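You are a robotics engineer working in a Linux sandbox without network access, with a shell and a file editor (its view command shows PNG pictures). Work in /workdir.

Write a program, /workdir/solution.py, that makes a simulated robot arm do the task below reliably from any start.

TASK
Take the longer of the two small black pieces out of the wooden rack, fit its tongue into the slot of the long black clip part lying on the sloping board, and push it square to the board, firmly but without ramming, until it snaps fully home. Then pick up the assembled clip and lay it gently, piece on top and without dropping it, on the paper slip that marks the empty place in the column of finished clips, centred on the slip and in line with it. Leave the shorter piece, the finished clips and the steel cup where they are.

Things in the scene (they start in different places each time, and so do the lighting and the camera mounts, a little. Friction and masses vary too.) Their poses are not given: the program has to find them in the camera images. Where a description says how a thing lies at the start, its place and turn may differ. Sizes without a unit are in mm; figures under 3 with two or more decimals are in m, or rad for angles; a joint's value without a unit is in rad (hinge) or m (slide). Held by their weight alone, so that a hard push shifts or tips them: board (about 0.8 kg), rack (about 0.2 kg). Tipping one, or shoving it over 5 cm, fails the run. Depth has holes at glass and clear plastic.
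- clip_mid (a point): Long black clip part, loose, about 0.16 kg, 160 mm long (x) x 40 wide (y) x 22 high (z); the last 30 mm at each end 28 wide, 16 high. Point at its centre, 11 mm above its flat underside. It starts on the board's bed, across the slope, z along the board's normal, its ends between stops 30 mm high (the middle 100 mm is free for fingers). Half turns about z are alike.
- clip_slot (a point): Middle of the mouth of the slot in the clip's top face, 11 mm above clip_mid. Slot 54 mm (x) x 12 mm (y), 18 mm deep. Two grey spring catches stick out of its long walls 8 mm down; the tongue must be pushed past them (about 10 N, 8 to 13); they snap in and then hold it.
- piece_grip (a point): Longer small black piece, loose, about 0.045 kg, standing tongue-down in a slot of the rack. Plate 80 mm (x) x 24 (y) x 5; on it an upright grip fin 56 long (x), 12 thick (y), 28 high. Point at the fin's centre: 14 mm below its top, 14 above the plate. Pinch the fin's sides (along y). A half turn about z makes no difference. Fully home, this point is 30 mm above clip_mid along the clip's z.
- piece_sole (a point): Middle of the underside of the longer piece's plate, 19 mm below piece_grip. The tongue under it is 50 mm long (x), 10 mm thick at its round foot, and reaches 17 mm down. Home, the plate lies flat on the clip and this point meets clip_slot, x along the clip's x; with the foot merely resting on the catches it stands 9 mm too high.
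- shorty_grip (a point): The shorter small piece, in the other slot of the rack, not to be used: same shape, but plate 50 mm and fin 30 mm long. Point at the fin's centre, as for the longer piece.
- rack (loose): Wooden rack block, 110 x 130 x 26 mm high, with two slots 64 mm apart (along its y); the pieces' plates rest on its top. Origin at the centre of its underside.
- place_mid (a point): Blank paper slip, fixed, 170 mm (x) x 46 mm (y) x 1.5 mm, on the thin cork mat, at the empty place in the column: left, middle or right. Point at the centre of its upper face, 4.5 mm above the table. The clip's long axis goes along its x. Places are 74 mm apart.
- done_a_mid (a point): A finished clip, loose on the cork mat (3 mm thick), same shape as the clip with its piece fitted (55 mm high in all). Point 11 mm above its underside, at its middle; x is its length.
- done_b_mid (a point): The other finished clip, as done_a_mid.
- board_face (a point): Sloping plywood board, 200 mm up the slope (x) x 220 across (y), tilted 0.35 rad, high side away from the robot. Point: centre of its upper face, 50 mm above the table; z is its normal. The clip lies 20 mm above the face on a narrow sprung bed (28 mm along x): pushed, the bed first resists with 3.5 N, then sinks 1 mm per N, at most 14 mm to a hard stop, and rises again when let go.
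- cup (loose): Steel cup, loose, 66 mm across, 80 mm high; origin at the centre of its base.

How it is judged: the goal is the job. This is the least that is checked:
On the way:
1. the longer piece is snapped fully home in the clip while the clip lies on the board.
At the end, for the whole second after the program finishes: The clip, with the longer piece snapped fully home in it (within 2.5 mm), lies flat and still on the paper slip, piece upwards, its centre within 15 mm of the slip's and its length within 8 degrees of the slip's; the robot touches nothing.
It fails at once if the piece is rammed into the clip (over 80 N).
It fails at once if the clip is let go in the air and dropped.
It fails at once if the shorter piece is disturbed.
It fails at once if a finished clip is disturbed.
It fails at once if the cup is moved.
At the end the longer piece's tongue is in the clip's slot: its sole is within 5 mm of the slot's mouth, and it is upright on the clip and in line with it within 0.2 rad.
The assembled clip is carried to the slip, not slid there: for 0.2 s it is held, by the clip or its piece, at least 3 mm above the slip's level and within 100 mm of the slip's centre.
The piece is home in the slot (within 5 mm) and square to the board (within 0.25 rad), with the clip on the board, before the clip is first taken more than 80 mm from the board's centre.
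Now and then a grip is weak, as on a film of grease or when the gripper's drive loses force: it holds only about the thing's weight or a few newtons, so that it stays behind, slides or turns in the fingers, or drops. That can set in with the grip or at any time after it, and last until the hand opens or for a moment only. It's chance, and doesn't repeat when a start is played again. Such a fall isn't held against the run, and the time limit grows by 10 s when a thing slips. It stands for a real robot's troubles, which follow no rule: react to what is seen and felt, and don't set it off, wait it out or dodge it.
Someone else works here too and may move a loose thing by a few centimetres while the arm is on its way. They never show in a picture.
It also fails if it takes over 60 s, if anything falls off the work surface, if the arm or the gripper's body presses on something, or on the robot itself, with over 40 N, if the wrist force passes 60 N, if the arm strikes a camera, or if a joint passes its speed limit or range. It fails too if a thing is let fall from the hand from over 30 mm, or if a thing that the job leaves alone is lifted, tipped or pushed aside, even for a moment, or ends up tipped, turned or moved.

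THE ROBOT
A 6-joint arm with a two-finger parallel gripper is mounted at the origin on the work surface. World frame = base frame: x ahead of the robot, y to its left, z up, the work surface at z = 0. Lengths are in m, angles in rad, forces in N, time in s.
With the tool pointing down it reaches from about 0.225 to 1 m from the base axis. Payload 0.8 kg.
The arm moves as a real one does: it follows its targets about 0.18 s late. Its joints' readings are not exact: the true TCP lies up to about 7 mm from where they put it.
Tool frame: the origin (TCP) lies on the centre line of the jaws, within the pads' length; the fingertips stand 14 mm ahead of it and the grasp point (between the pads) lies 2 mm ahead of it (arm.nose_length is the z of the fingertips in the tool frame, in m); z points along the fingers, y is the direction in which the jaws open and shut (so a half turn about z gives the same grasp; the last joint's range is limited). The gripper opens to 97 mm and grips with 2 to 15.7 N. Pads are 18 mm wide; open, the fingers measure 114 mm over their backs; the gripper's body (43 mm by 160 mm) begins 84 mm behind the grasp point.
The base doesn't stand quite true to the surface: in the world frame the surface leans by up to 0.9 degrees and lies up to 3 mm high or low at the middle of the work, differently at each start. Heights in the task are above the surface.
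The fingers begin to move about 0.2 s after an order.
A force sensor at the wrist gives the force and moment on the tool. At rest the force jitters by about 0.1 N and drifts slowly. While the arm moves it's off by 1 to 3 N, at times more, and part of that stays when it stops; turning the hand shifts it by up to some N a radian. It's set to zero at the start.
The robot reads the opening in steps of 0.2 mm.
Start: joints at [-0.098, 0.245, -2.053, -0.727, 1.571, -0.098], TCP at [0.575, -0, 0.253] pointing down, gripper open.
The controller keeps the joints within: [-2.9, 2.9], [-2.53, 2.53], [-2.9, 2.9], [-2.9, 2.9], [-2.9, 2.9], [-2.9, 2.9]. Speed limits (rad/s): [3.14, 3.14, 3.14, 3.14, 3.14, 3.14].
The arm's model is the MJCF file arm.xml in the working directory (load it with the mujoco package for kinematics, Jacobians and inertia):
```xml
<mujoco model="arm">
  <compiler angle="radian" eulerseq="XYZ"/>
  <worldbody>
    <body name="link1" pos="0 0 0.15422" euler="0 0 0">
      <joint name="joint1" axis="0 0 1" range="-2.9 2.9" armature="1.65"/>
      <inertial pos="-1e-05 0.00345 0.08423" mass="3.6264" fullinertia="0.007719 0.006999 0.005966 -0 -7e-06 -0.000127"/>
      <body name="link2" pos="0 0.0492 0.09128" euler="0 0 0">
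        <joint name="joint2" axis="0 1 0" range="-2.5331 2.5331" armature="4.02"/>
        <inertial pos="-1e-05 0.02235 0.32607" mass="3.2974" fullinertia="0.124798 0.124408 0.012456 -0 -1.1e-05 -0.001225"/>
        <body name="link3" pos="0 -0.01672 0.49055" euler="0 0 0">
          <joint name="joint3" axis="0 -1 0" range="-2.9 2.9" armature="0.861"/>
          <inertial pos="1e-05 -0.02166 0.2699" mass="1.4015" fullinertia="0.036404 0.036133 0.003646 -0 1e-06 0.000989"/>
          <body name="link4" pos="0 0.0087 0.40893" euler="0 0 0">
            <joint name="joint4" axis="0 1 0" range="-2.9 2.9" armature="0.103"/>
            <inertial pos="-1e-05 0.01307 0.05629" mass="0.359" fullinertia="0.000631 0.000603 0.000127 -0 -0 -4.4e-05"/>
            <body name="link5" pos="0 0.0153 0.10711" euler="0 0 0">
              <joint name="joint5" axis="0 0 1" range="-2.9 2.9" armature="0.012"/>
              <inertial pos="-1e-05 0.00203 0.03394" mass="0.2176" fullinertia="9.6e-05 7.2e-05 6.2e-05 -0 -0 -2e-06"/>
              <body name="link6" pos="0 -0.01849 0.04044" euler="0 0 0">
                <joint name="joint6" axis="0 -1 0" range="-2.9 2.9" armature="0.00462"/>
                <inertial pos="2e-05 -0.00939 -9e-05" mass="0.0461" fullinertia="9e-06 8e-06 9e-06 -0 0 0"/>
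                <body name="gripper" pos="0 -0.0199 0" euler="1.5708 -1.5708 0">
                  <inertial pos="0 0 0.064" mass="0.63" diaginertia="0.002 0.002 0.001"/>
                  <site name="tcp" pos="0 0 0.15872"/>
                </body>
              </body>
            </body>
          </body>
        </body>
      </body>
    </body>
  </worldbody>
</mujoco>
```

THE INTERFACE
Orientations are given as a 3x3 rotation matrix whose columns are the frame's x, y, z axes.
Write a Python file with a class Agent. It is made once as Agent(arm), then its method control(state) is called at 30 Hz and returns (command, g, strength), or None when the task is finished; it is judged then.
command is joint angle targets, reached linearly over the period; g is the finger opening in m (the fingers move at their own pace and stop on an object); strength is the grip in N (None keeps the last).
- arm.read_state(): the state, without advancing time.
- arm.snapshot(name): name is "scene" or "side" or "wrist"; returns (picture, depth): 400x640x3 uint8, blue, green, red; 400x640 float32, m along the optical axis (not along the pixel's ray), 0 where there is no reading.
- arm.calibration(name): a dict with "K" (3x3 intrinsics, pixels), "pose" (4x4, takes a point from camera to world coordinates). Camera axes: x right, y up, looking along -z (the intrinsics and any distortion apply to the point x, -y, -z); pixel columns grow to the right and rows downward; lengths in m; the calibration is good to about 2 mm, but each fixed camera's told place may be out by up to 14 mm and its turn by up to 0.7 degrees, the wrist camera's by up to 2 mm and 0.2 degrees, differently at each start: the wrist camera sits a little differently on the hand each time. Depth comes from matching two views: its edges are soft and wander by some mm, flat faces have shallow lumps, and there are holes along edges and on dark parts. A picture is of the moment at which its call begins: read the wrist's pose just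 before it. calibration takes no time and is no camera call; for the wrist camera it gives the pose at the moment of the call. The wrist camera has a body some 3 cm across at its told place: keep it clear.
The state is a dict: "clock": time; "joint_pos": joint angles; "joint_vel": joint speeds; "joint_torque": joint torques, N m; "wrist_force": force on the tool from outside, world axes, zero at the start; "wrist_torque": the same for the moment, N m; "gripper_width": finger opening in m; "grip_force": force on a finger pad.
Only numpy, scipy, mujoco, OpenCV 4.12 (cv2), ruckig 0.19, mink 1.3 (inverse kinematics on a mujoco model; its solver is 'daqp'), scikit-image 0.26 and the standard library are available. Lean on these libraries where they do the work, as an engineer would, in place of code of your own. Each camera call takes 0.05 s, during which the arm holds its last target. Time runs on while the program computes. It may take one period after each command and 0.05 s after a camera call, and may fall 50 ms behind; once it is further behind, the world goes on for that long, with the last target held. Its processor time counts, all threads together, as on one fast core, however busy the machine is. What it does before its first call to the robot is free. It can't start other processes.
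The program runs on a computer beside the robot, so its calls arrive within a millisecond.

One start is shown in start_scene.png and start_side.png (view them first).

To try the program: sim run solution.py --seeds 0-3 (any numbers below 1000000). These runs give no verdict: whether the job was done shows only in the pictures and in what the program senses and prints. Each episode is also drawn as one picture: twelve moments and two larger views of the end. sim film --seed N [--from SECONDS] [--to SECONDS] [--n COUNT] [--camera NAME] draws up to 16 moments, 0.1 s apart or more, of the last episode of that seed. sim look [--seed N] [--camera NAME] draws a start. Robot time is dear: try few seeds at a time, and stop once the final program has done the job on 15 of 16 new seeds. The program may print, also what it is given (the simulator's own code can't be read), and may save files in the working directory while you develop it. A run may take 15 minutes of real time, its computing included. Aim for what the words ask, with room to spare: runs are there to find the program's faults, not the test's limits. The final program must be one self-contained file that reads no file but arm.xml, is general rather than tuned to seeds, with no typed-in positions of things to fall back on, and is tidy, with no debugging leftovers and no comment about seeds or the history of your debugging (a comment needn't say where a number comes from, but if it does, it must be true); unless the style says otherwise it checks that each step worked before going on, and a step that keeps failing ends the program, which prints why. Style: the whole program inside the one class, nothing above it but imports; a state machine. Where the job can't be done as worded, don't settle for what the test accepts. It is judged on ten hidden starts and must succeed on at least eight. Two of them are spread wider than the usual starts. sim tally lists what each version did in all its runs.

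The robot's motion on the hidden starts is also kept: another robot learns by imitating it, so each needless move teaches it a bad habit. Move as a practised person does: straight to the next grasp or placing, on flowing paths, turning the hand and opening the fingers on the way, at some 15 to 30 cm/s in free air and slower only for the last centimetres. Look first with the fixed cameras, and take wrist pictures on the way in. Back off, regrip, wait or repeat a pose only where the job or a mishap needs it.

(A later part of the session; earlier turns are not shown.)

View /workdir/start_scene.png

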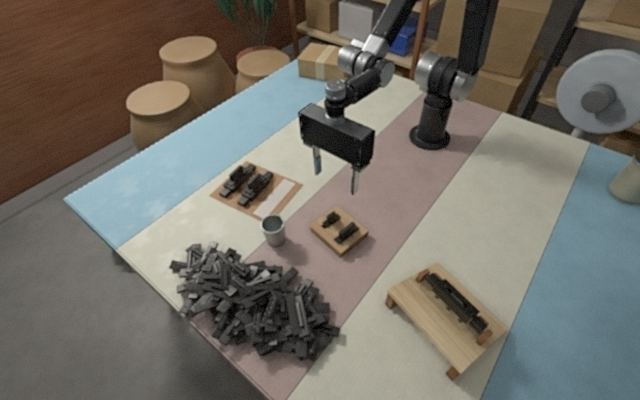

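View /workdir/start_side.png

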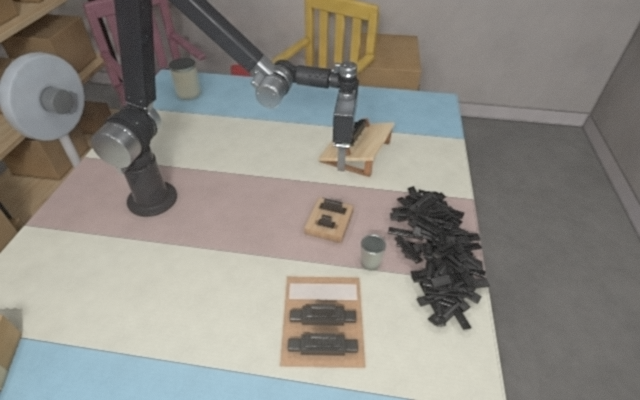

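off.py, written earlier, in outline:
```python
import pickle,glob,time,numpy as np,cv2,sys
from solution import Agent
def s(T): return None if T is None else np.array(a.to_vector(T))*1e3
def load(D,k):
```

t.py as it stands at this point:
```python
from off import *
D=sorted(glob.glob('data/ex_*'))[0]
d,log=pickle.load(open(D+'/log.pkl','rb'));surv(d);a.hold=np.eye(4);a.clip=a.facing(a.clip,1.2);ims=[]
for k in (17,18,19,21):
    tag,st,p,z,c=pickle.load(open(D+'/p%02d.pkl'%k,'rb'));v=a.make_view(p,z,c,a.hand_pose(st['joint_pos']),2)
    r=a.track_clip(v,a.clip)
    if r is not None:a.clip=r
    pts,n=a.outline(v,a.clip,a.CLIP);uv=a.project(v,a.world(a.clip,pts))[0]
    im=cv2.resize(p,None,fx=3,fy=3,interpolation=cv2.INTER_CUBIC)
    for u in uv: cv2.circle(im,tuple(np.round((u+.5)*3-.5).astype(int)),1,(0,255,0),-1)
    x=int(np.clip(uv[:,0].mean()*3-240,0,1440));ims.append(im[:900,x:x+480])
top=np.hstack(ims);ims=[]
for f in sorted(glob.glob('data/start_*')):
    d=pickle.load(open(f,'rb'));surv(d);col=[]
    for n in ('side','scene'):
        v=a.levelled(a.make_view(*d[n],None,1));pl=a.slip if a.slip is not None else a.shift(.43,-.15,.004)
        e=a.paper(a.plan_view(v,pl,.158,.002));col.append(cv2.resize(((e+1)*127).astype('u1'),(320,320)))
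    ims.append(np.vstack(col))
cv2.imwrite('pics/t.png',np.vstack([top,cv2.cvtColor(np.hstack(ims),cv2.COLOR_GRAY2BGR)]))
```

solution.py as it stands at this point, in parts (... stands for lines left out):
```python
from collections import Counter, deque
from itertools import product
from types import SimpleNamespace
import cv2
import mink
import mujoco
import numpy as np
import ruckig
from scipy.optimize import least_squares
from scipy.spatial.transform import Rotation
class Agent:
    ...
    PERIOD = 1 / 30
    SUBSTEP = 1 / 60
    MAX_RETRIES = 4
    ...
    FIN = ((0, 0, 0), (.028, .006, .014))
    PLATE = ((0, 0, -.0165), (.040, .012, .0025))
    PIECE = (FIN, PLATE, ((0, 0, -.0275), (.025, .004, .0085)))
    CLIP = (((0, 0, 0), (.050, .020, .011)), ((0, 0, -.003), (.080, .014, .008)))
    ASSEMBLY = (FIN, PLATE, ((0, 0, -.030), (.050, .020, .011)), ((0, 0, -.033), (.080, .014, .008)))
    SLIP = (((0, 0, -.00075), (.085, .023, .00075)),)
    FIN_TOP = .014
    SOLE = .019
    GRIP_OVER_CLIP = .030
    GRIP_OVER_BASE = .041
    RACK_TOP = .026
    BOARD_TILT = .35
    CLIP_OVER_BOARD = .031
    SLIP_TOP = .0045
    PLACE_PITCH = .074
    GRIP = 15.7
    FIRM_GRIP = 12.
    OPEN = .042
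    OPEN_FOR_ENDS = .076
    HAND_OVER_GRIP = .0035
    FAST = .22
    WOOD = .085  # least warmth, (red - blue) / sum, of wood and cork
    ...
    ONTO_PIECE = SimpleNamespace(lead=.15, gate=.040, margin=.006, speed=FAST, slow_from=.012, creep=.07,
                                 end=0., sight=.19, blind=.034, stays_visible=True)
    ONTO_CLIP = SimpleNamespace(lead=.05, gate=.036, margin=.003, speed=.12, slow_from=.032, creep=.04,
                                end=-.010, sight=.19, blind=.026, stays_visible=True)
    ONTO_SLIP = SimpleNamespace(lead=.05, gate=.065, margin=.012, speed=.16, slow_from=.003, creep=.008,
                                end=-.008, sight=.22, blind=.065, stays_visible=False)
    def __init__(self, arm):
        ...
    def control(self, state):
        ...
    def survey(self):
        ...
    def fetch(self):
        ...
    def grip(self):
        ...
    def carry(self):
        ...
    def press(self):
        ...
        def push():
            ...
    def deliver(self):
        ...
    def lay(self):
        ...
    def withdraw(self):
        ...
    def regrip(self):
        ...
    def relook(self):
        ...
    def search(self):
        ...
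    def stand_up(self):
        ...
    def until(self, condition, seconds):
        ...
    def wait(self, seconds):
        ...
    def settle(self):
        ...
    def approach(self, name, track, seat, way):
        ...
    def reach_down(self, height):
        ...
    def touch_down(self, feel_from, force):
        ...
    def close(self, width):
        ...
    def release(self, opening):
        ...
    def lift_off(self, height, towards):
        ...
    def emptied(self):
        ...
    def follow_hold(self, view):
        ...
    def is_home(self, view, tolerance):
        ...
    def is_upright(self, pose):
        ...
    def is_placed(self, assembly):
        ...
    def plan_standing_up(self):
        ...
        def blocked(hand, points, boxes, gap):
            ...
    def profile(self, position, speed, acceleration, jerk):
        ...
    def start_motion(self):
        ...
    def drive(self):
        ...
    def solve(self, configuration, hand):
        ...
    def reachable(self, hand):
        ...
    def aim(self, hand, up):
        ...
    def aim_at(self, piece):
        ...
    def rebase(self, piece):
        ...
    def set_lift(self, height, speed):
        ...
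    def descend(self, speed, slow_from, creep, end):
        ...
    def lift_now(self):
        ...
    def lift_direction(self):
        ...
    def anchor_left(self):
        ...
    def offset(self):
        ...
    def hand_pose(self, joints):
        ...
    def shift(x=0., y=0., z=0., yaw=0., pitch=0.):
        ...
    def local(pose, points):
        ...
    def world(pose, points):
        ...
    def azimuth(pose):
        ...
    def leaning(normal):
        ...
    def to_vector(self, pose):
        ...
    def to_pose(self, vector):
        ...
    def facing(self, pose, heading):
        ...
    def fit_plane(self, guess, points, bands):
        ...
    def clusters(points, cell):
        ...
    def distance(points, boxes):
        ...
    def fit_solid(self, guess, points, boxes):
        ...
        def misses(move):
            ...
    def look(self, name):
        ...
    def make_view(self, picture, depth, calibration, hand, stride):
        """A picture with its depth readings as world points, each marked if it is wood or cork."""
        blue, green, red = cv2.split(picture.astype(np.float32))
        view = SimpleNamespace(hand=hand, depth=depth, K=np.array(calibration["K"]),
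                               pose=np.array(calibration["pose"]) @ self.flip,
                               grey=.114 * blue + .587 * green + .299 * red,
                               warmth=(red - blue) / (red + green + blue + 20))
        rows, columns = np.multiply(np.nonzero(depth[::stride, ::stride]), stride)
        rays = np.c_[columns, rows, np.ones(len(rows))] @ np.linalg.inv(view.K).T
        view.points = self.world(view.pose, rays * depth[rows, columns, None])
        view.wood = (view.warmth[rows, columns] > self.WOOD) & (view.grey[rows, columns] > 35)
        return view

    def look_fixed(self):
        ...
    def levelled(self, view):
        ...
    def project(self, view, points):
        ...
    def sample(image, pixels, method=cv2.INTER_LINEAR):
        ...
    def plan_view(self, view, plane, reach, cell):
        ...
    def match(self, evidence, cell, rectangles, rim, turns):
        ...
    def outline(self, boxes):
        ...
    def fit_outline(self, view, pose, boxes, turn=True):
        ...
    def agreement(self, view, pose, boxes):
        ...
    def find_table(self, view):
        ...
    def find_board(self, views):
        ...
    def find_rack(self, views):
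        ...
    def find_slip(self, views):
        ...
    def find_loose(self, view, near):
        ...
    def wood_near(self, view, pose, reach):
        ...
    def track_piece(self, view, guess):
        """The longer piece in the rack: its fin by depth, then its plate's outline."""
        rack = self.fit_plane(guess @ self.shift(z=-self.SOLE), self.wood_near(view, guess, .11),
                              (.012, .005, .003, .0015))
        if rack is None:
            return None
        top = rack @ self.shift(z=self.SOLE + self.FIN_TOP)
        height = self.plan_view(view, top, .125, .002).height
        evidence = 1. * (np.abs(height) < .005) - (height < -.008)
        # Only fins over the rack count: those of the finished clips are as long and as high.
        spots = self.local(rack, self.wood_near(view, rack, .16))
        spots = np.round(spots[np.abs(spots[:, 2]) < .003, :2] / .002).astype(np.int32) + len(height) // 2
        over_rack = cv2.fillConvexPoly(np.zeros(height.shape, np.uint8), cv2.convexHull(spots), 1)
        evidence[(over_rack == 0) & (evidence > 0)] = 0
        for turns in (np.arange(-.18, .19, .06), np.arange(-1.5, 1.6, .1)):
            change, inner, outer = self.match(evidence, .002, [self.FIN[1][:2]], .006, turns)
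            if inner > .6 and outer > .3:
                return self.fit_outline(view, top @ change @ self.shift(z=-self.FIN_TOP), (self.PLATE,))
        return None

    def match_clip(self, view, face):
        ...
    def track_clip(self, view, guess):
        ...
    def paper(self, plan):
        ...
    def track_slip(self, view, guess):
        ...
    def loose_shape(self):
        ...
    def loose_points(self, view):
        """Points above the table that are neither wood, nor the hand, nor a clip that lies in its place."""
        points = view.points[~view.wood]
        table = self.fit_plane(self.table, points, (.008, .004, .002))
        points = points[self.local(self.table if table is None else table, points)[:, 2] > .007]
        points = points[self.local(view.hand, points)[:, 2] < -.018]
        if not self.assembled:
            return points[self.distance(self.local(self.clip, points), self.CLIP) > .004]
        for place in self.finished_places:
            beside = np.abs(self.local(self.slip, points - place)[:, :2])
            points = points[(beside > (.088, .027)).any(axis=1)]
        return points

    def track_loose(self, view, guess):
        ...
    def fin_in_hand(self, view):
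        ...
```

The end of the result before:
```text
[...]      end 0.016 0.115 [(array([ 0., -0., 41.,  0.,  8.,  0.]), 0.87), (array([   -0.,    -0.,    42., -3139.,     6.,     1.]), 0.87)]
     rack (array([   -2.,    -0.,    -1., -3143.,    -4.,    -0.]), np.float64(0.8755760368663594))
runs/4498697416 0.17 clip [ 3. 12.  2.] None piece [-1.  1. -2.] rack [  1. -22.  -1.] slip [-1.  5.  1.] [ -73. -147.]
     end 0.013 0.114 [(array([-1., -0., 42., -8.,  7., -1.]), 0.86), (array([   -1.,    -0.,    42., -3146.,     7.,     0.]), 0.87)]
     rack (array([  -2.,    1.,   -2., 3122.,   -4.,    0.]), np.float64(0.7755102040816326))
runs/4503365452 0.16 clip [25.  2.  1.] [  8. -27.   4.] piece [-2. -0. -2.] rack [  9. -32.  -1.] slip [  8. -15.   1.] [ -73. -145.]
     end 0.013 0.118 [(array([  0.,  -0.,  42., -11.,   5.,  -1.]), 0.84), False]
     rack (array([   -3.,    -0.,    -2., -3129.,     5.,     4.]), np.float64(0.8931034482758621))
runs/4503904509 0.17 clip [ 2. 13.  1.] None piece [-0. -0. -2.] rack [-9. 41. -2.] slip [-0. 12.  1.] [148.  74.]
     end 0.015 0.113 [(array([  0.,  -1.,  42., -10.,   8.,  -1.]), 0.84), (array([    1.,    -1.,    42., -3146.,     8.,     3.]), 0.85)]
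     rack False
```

```bash
cd /workdir; cat > t.py <<'E'
from off import *
ims=[]
for D,k,asm in (('runs/4485479853',-1,1),('runs/4503365452',-1,1),('runs/4485479853',4,0),('runs/4503904509',4,0)):
    surv(D);log,ev=pickle.load(open(D+'/log.pkl','rb'));a.assembled=asm
    a.slip=[r for t,i,n,r in ev if n=='track_slip' and r is not None][-1]
    if k<0:k=len(glob.glob(D+'/p*.pkl'))-1
    v=load(D,k);im=pickle.load(open(D+'/p%02d.pkl'%k,'rb'))[3].copy();print(D)
    for i,g in enumerate(a.clusters(a.loose_points(v),.003)):
        c=g.mean(0);al=np.linalg.svd(g-c,full_matrices=False)[2][0];print(len(g),c*1e3,np.ptp(np.percentile((g-c)@al,[.5,99.5]))*1e3)
        uv=a.project(v,g)[0].round().astype(int);im[uv[:,1],uv[:,0]]=[(0,255,0),(0,0,255),(255,0,0),(0,255,255),(255,0,255)][i%5]
    ims.append(im)
cv2.imwrite('pics/t.png',cv2.resize(np.vstack([np.hstack(ims[:2]),np.hstack(ims[2:])]),None,fx=1.5,fy=1.5))
D='runs/4486815240';surv(D);print(s(a.piece));m=a.match
def mm(*x):
    r=m(*x);print(s(r[0]),r[1:]);return r
a.match=mm;print(a.track_piece(load(D,0),a.piece))
E
python t.py
```

View /workdir/pics/t.png

```text
runs/4485479853
3224 [ 445. -310.   23.] 155.04450013170572
runs/4503365452
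3168 [ 478. -208.   29.] 158.41957780346155
runs/4485479853
1614 [ 708. -191.   43.] 68.34919379654183
1143 [ 460. -234.   23.] 141.77074800011525
612 [ 496. -167.   24.] 101.87385598269901
420 [571.  60.  48.] 206.79413840827894
368 [735.  37.  13.] 55.93194466885326
225 [571.  -1.  38.] 58.123104191594116
222 [732. -28.   9.] 32.54100613866025
81 [742. -65.  10.] 31.650533755568727
36 [743. 100.  12.] 19.34340205217562
runs/4503904509
1686 [ 681. -203.   47.] 70.21303867810543
1114 [ 441. -270.   28.] 123.74981579529316
1097 [ 443. -343.   26.] 125.09753476385934
348 [733.  37.  10.] 54.43718864202708
340 [630. -42.  44.] 195.20162029815197
248 [613.  18.  36.] 65.36777852495942
234 [732. -28.   8.] 30.26336627197422
117 [509. 279.  71.] 48.659330968252924
102 [744. -64.  10.] 34.12660291096654
[576.  19.  42. -19.   7.   6.]
[  0. -32.   0. -60.   0.   0.] (np.float32(0.7337278), np.float32(0.8319328))
None
```

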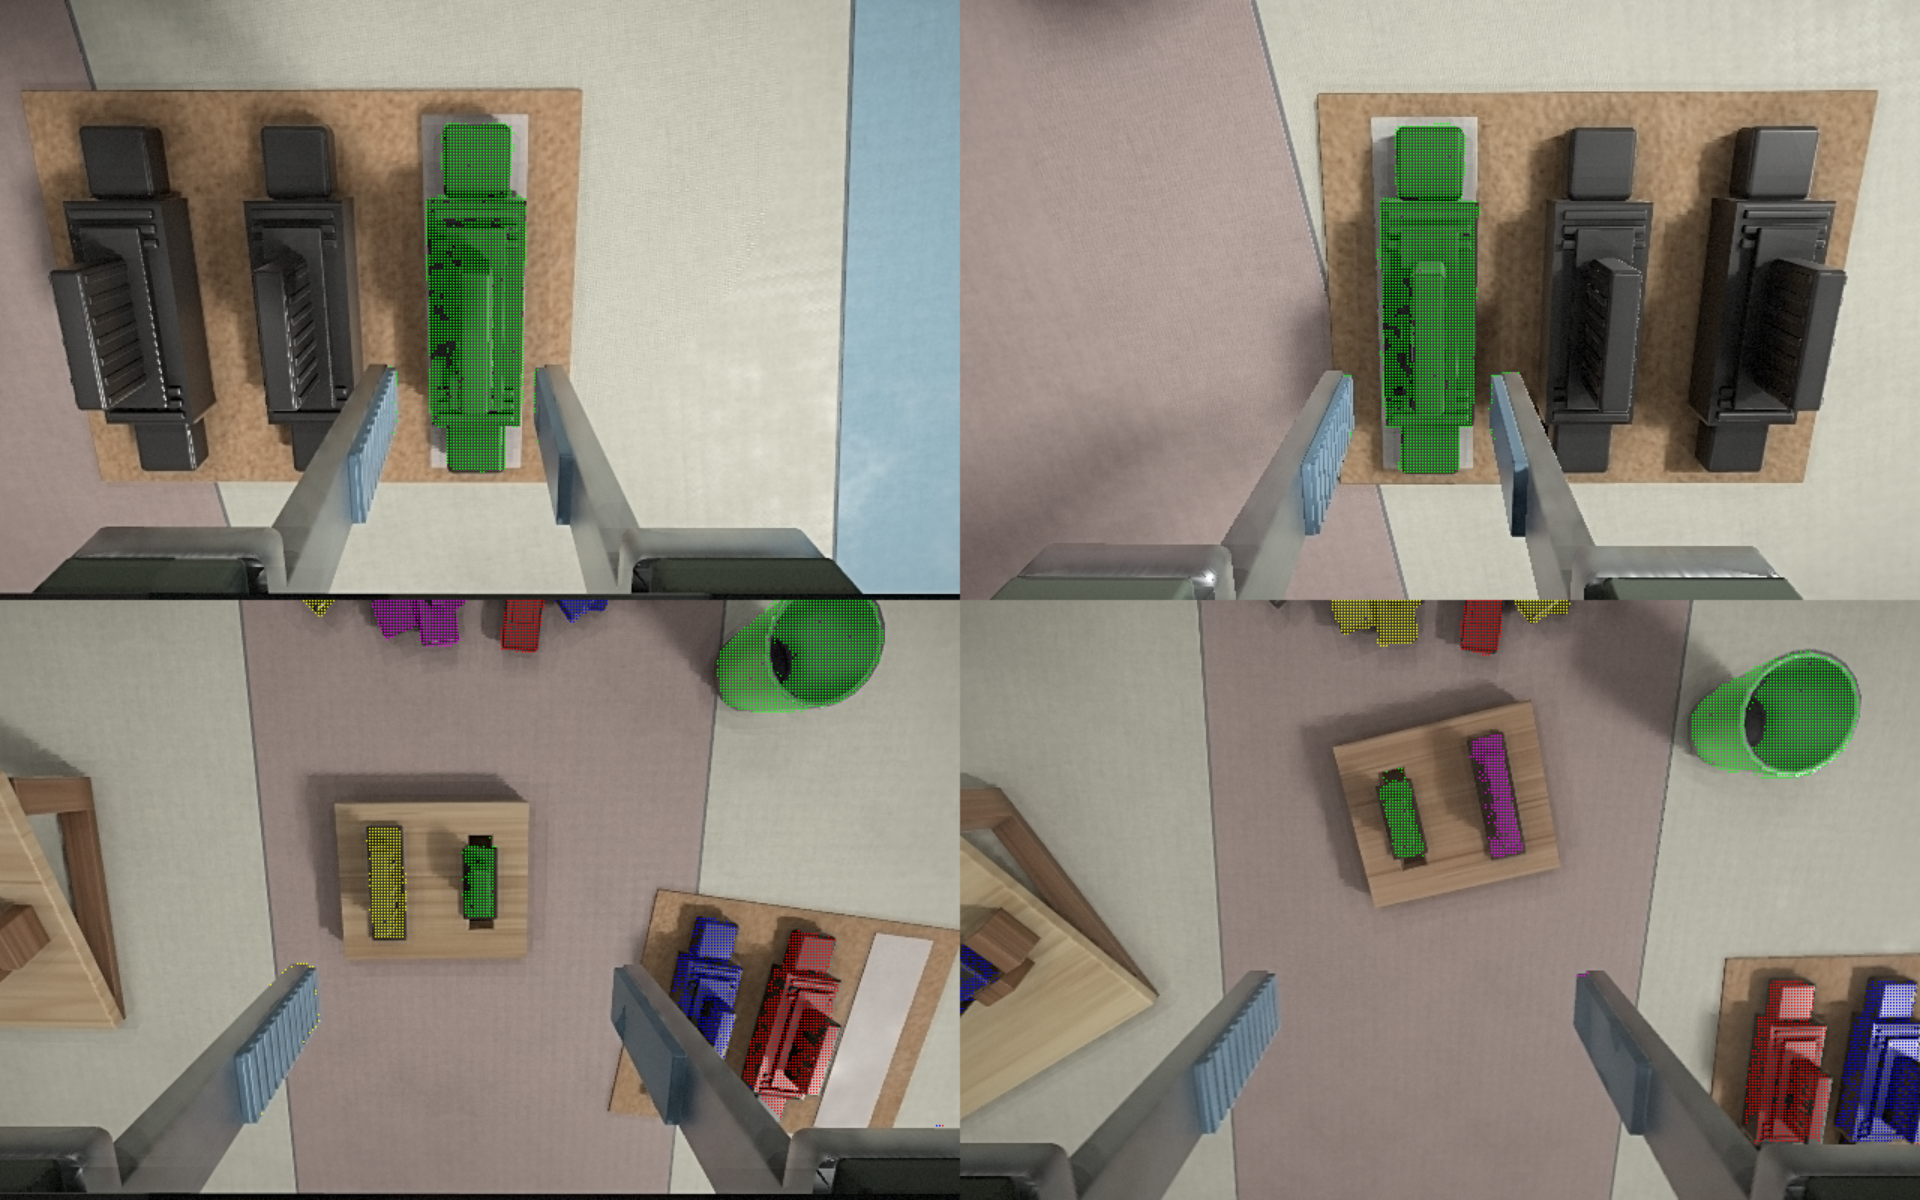

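```bash
cd /workdir; python - <<'E'
s=open('solution.py').read()
s=s.replace('''        points = view.points[~view.wood]
        table = self.fit_plane(self.table, points, (.008, .004, .002))
        points = points[self.local(self.table if table is None else table, points)[:, 2] > .007]
        points = points[self.local(view.hand, points)[:, 2] < -.018]
''','''        hand = np.zeros(view.depth.shape, np.uint8)
        hand[view.pixels] = self.local(view.hand, view.points)[:, 2] > -.018
        points = view.points[~view.wood & (cv2.dilate(hand, np.ones((15, 15)))[view.pixels] == 0)]
        table = self.fit_plane(self.table, points, (.008, .004, .002))
        points = points[self.local(self.table if table is None else table, points)[:, 2] > .007]
''')
s=s.replace('''        view.points = self.world(view.pose, rays''','''        view.pixels = rows, columns
        view.points = self.world(view.pose, rays''')
s=s.replace('''                return self.fit_outline(view, top @ change @ self.shift(z=-self.FIN_TOP), (self.PLATE,))
''','''                rough = top @ change @ self.shift(z=-self.FIN_TOP)
                exact = self.fit_outline(view, rough, (self.PLATE,))
                return rough if exact is None else exact
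''')
open('solution.py','w').write(s)
E
OMP_NUM_THREADS=1 OPENBLAS_NUM_THREADS=1 python off.py runs/* | grep -c False
cat > t.py <<'E'
from off import *
for D in sorted(glob.glob('runs/*')):
    surv(D);log,ev=pickle.load(open(D+'/log.pkl','rb'));P=[r for t,i,n,r in ev if n=='track_piece' and r is not None][-1]
    f=a.fit_outline;o=[]
    for k in [0]+[i for t,i,n,r in ev if n=='track_piece'][1:]:
        v=load(D,k);r=a.track_piece(v,P);r2=None if r is None else f(v,r,(a.PLATE,));o.append('N' if r is None else ('~' if r2 is None else '')+str(s(np.linalg.inv(P)@r)[[0,1,3]]))
    print(*o)
E
python t.py
```

```text
0
[ 0.  0. -0.] [ 0.  0. -0.] [ 0.  0. -0.] [-0.  0.  3.] [-0.  0. -2.] [ 0.  0. -0.] [ 0. -0.  1.] [ 0.  0. -0.]
[-0.  0. -1.] [-0.  0. -1.] [-1.  0. -0.] [-1.  0.  1.] [-1.  0.  2.] [-0.  0.  2.] [0. 0. 2.] [ 0.  0. -0.]
[ -2.   2. -21.] [ -2.   2. -19.] [ -2.   2. -17.] [ -2.   1. -14.] [-1.  0. -1.] [-0.  0. -0.]
[-1.  1. -3.] [-1.  1. -3.] [-1.  1. -2.] [-1.  0. -2.] [-0.  0. -2.] [ 0.  0. -0.]
[-0.  0. -1.] [-1.  0. -2.] [-1.  0. -2.] [-0.  0. -1.] [ 0. -0. -2.] [ 0.  0. -1.]
~[  0.   0. -60.] ~[ -0.  -0. -60.] [-0. -1. -4.] [-0. -0. -2.] [ 0. -0.  0.] [ 0.  0. -1.]
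[-1. -0. -6.] [-1. -0. -7.] [-1.  0. -5.] [-1.  0. -6.] [-0.  0. -3.] [ 0.  0. -2.]
[-1.  1. -8.] [-1.  1. -4.] [-1.  1. -2.] [-1.  1. -2.] [-0.  0. -3.] [ 0.  0. -1.]
[-2. -1.  3.] [-2. -1.  2.] [-2. -0. -0.] [-1.  1. -4.] [-0.  1. -1.] [0. 0. 1.]
[-0. -0.  2.] [-0. -0.  1.] [ 0. -0.  5.] [ 1. -0.  5.] [ 0. -0. -0.] [1. 0. 1.]
```

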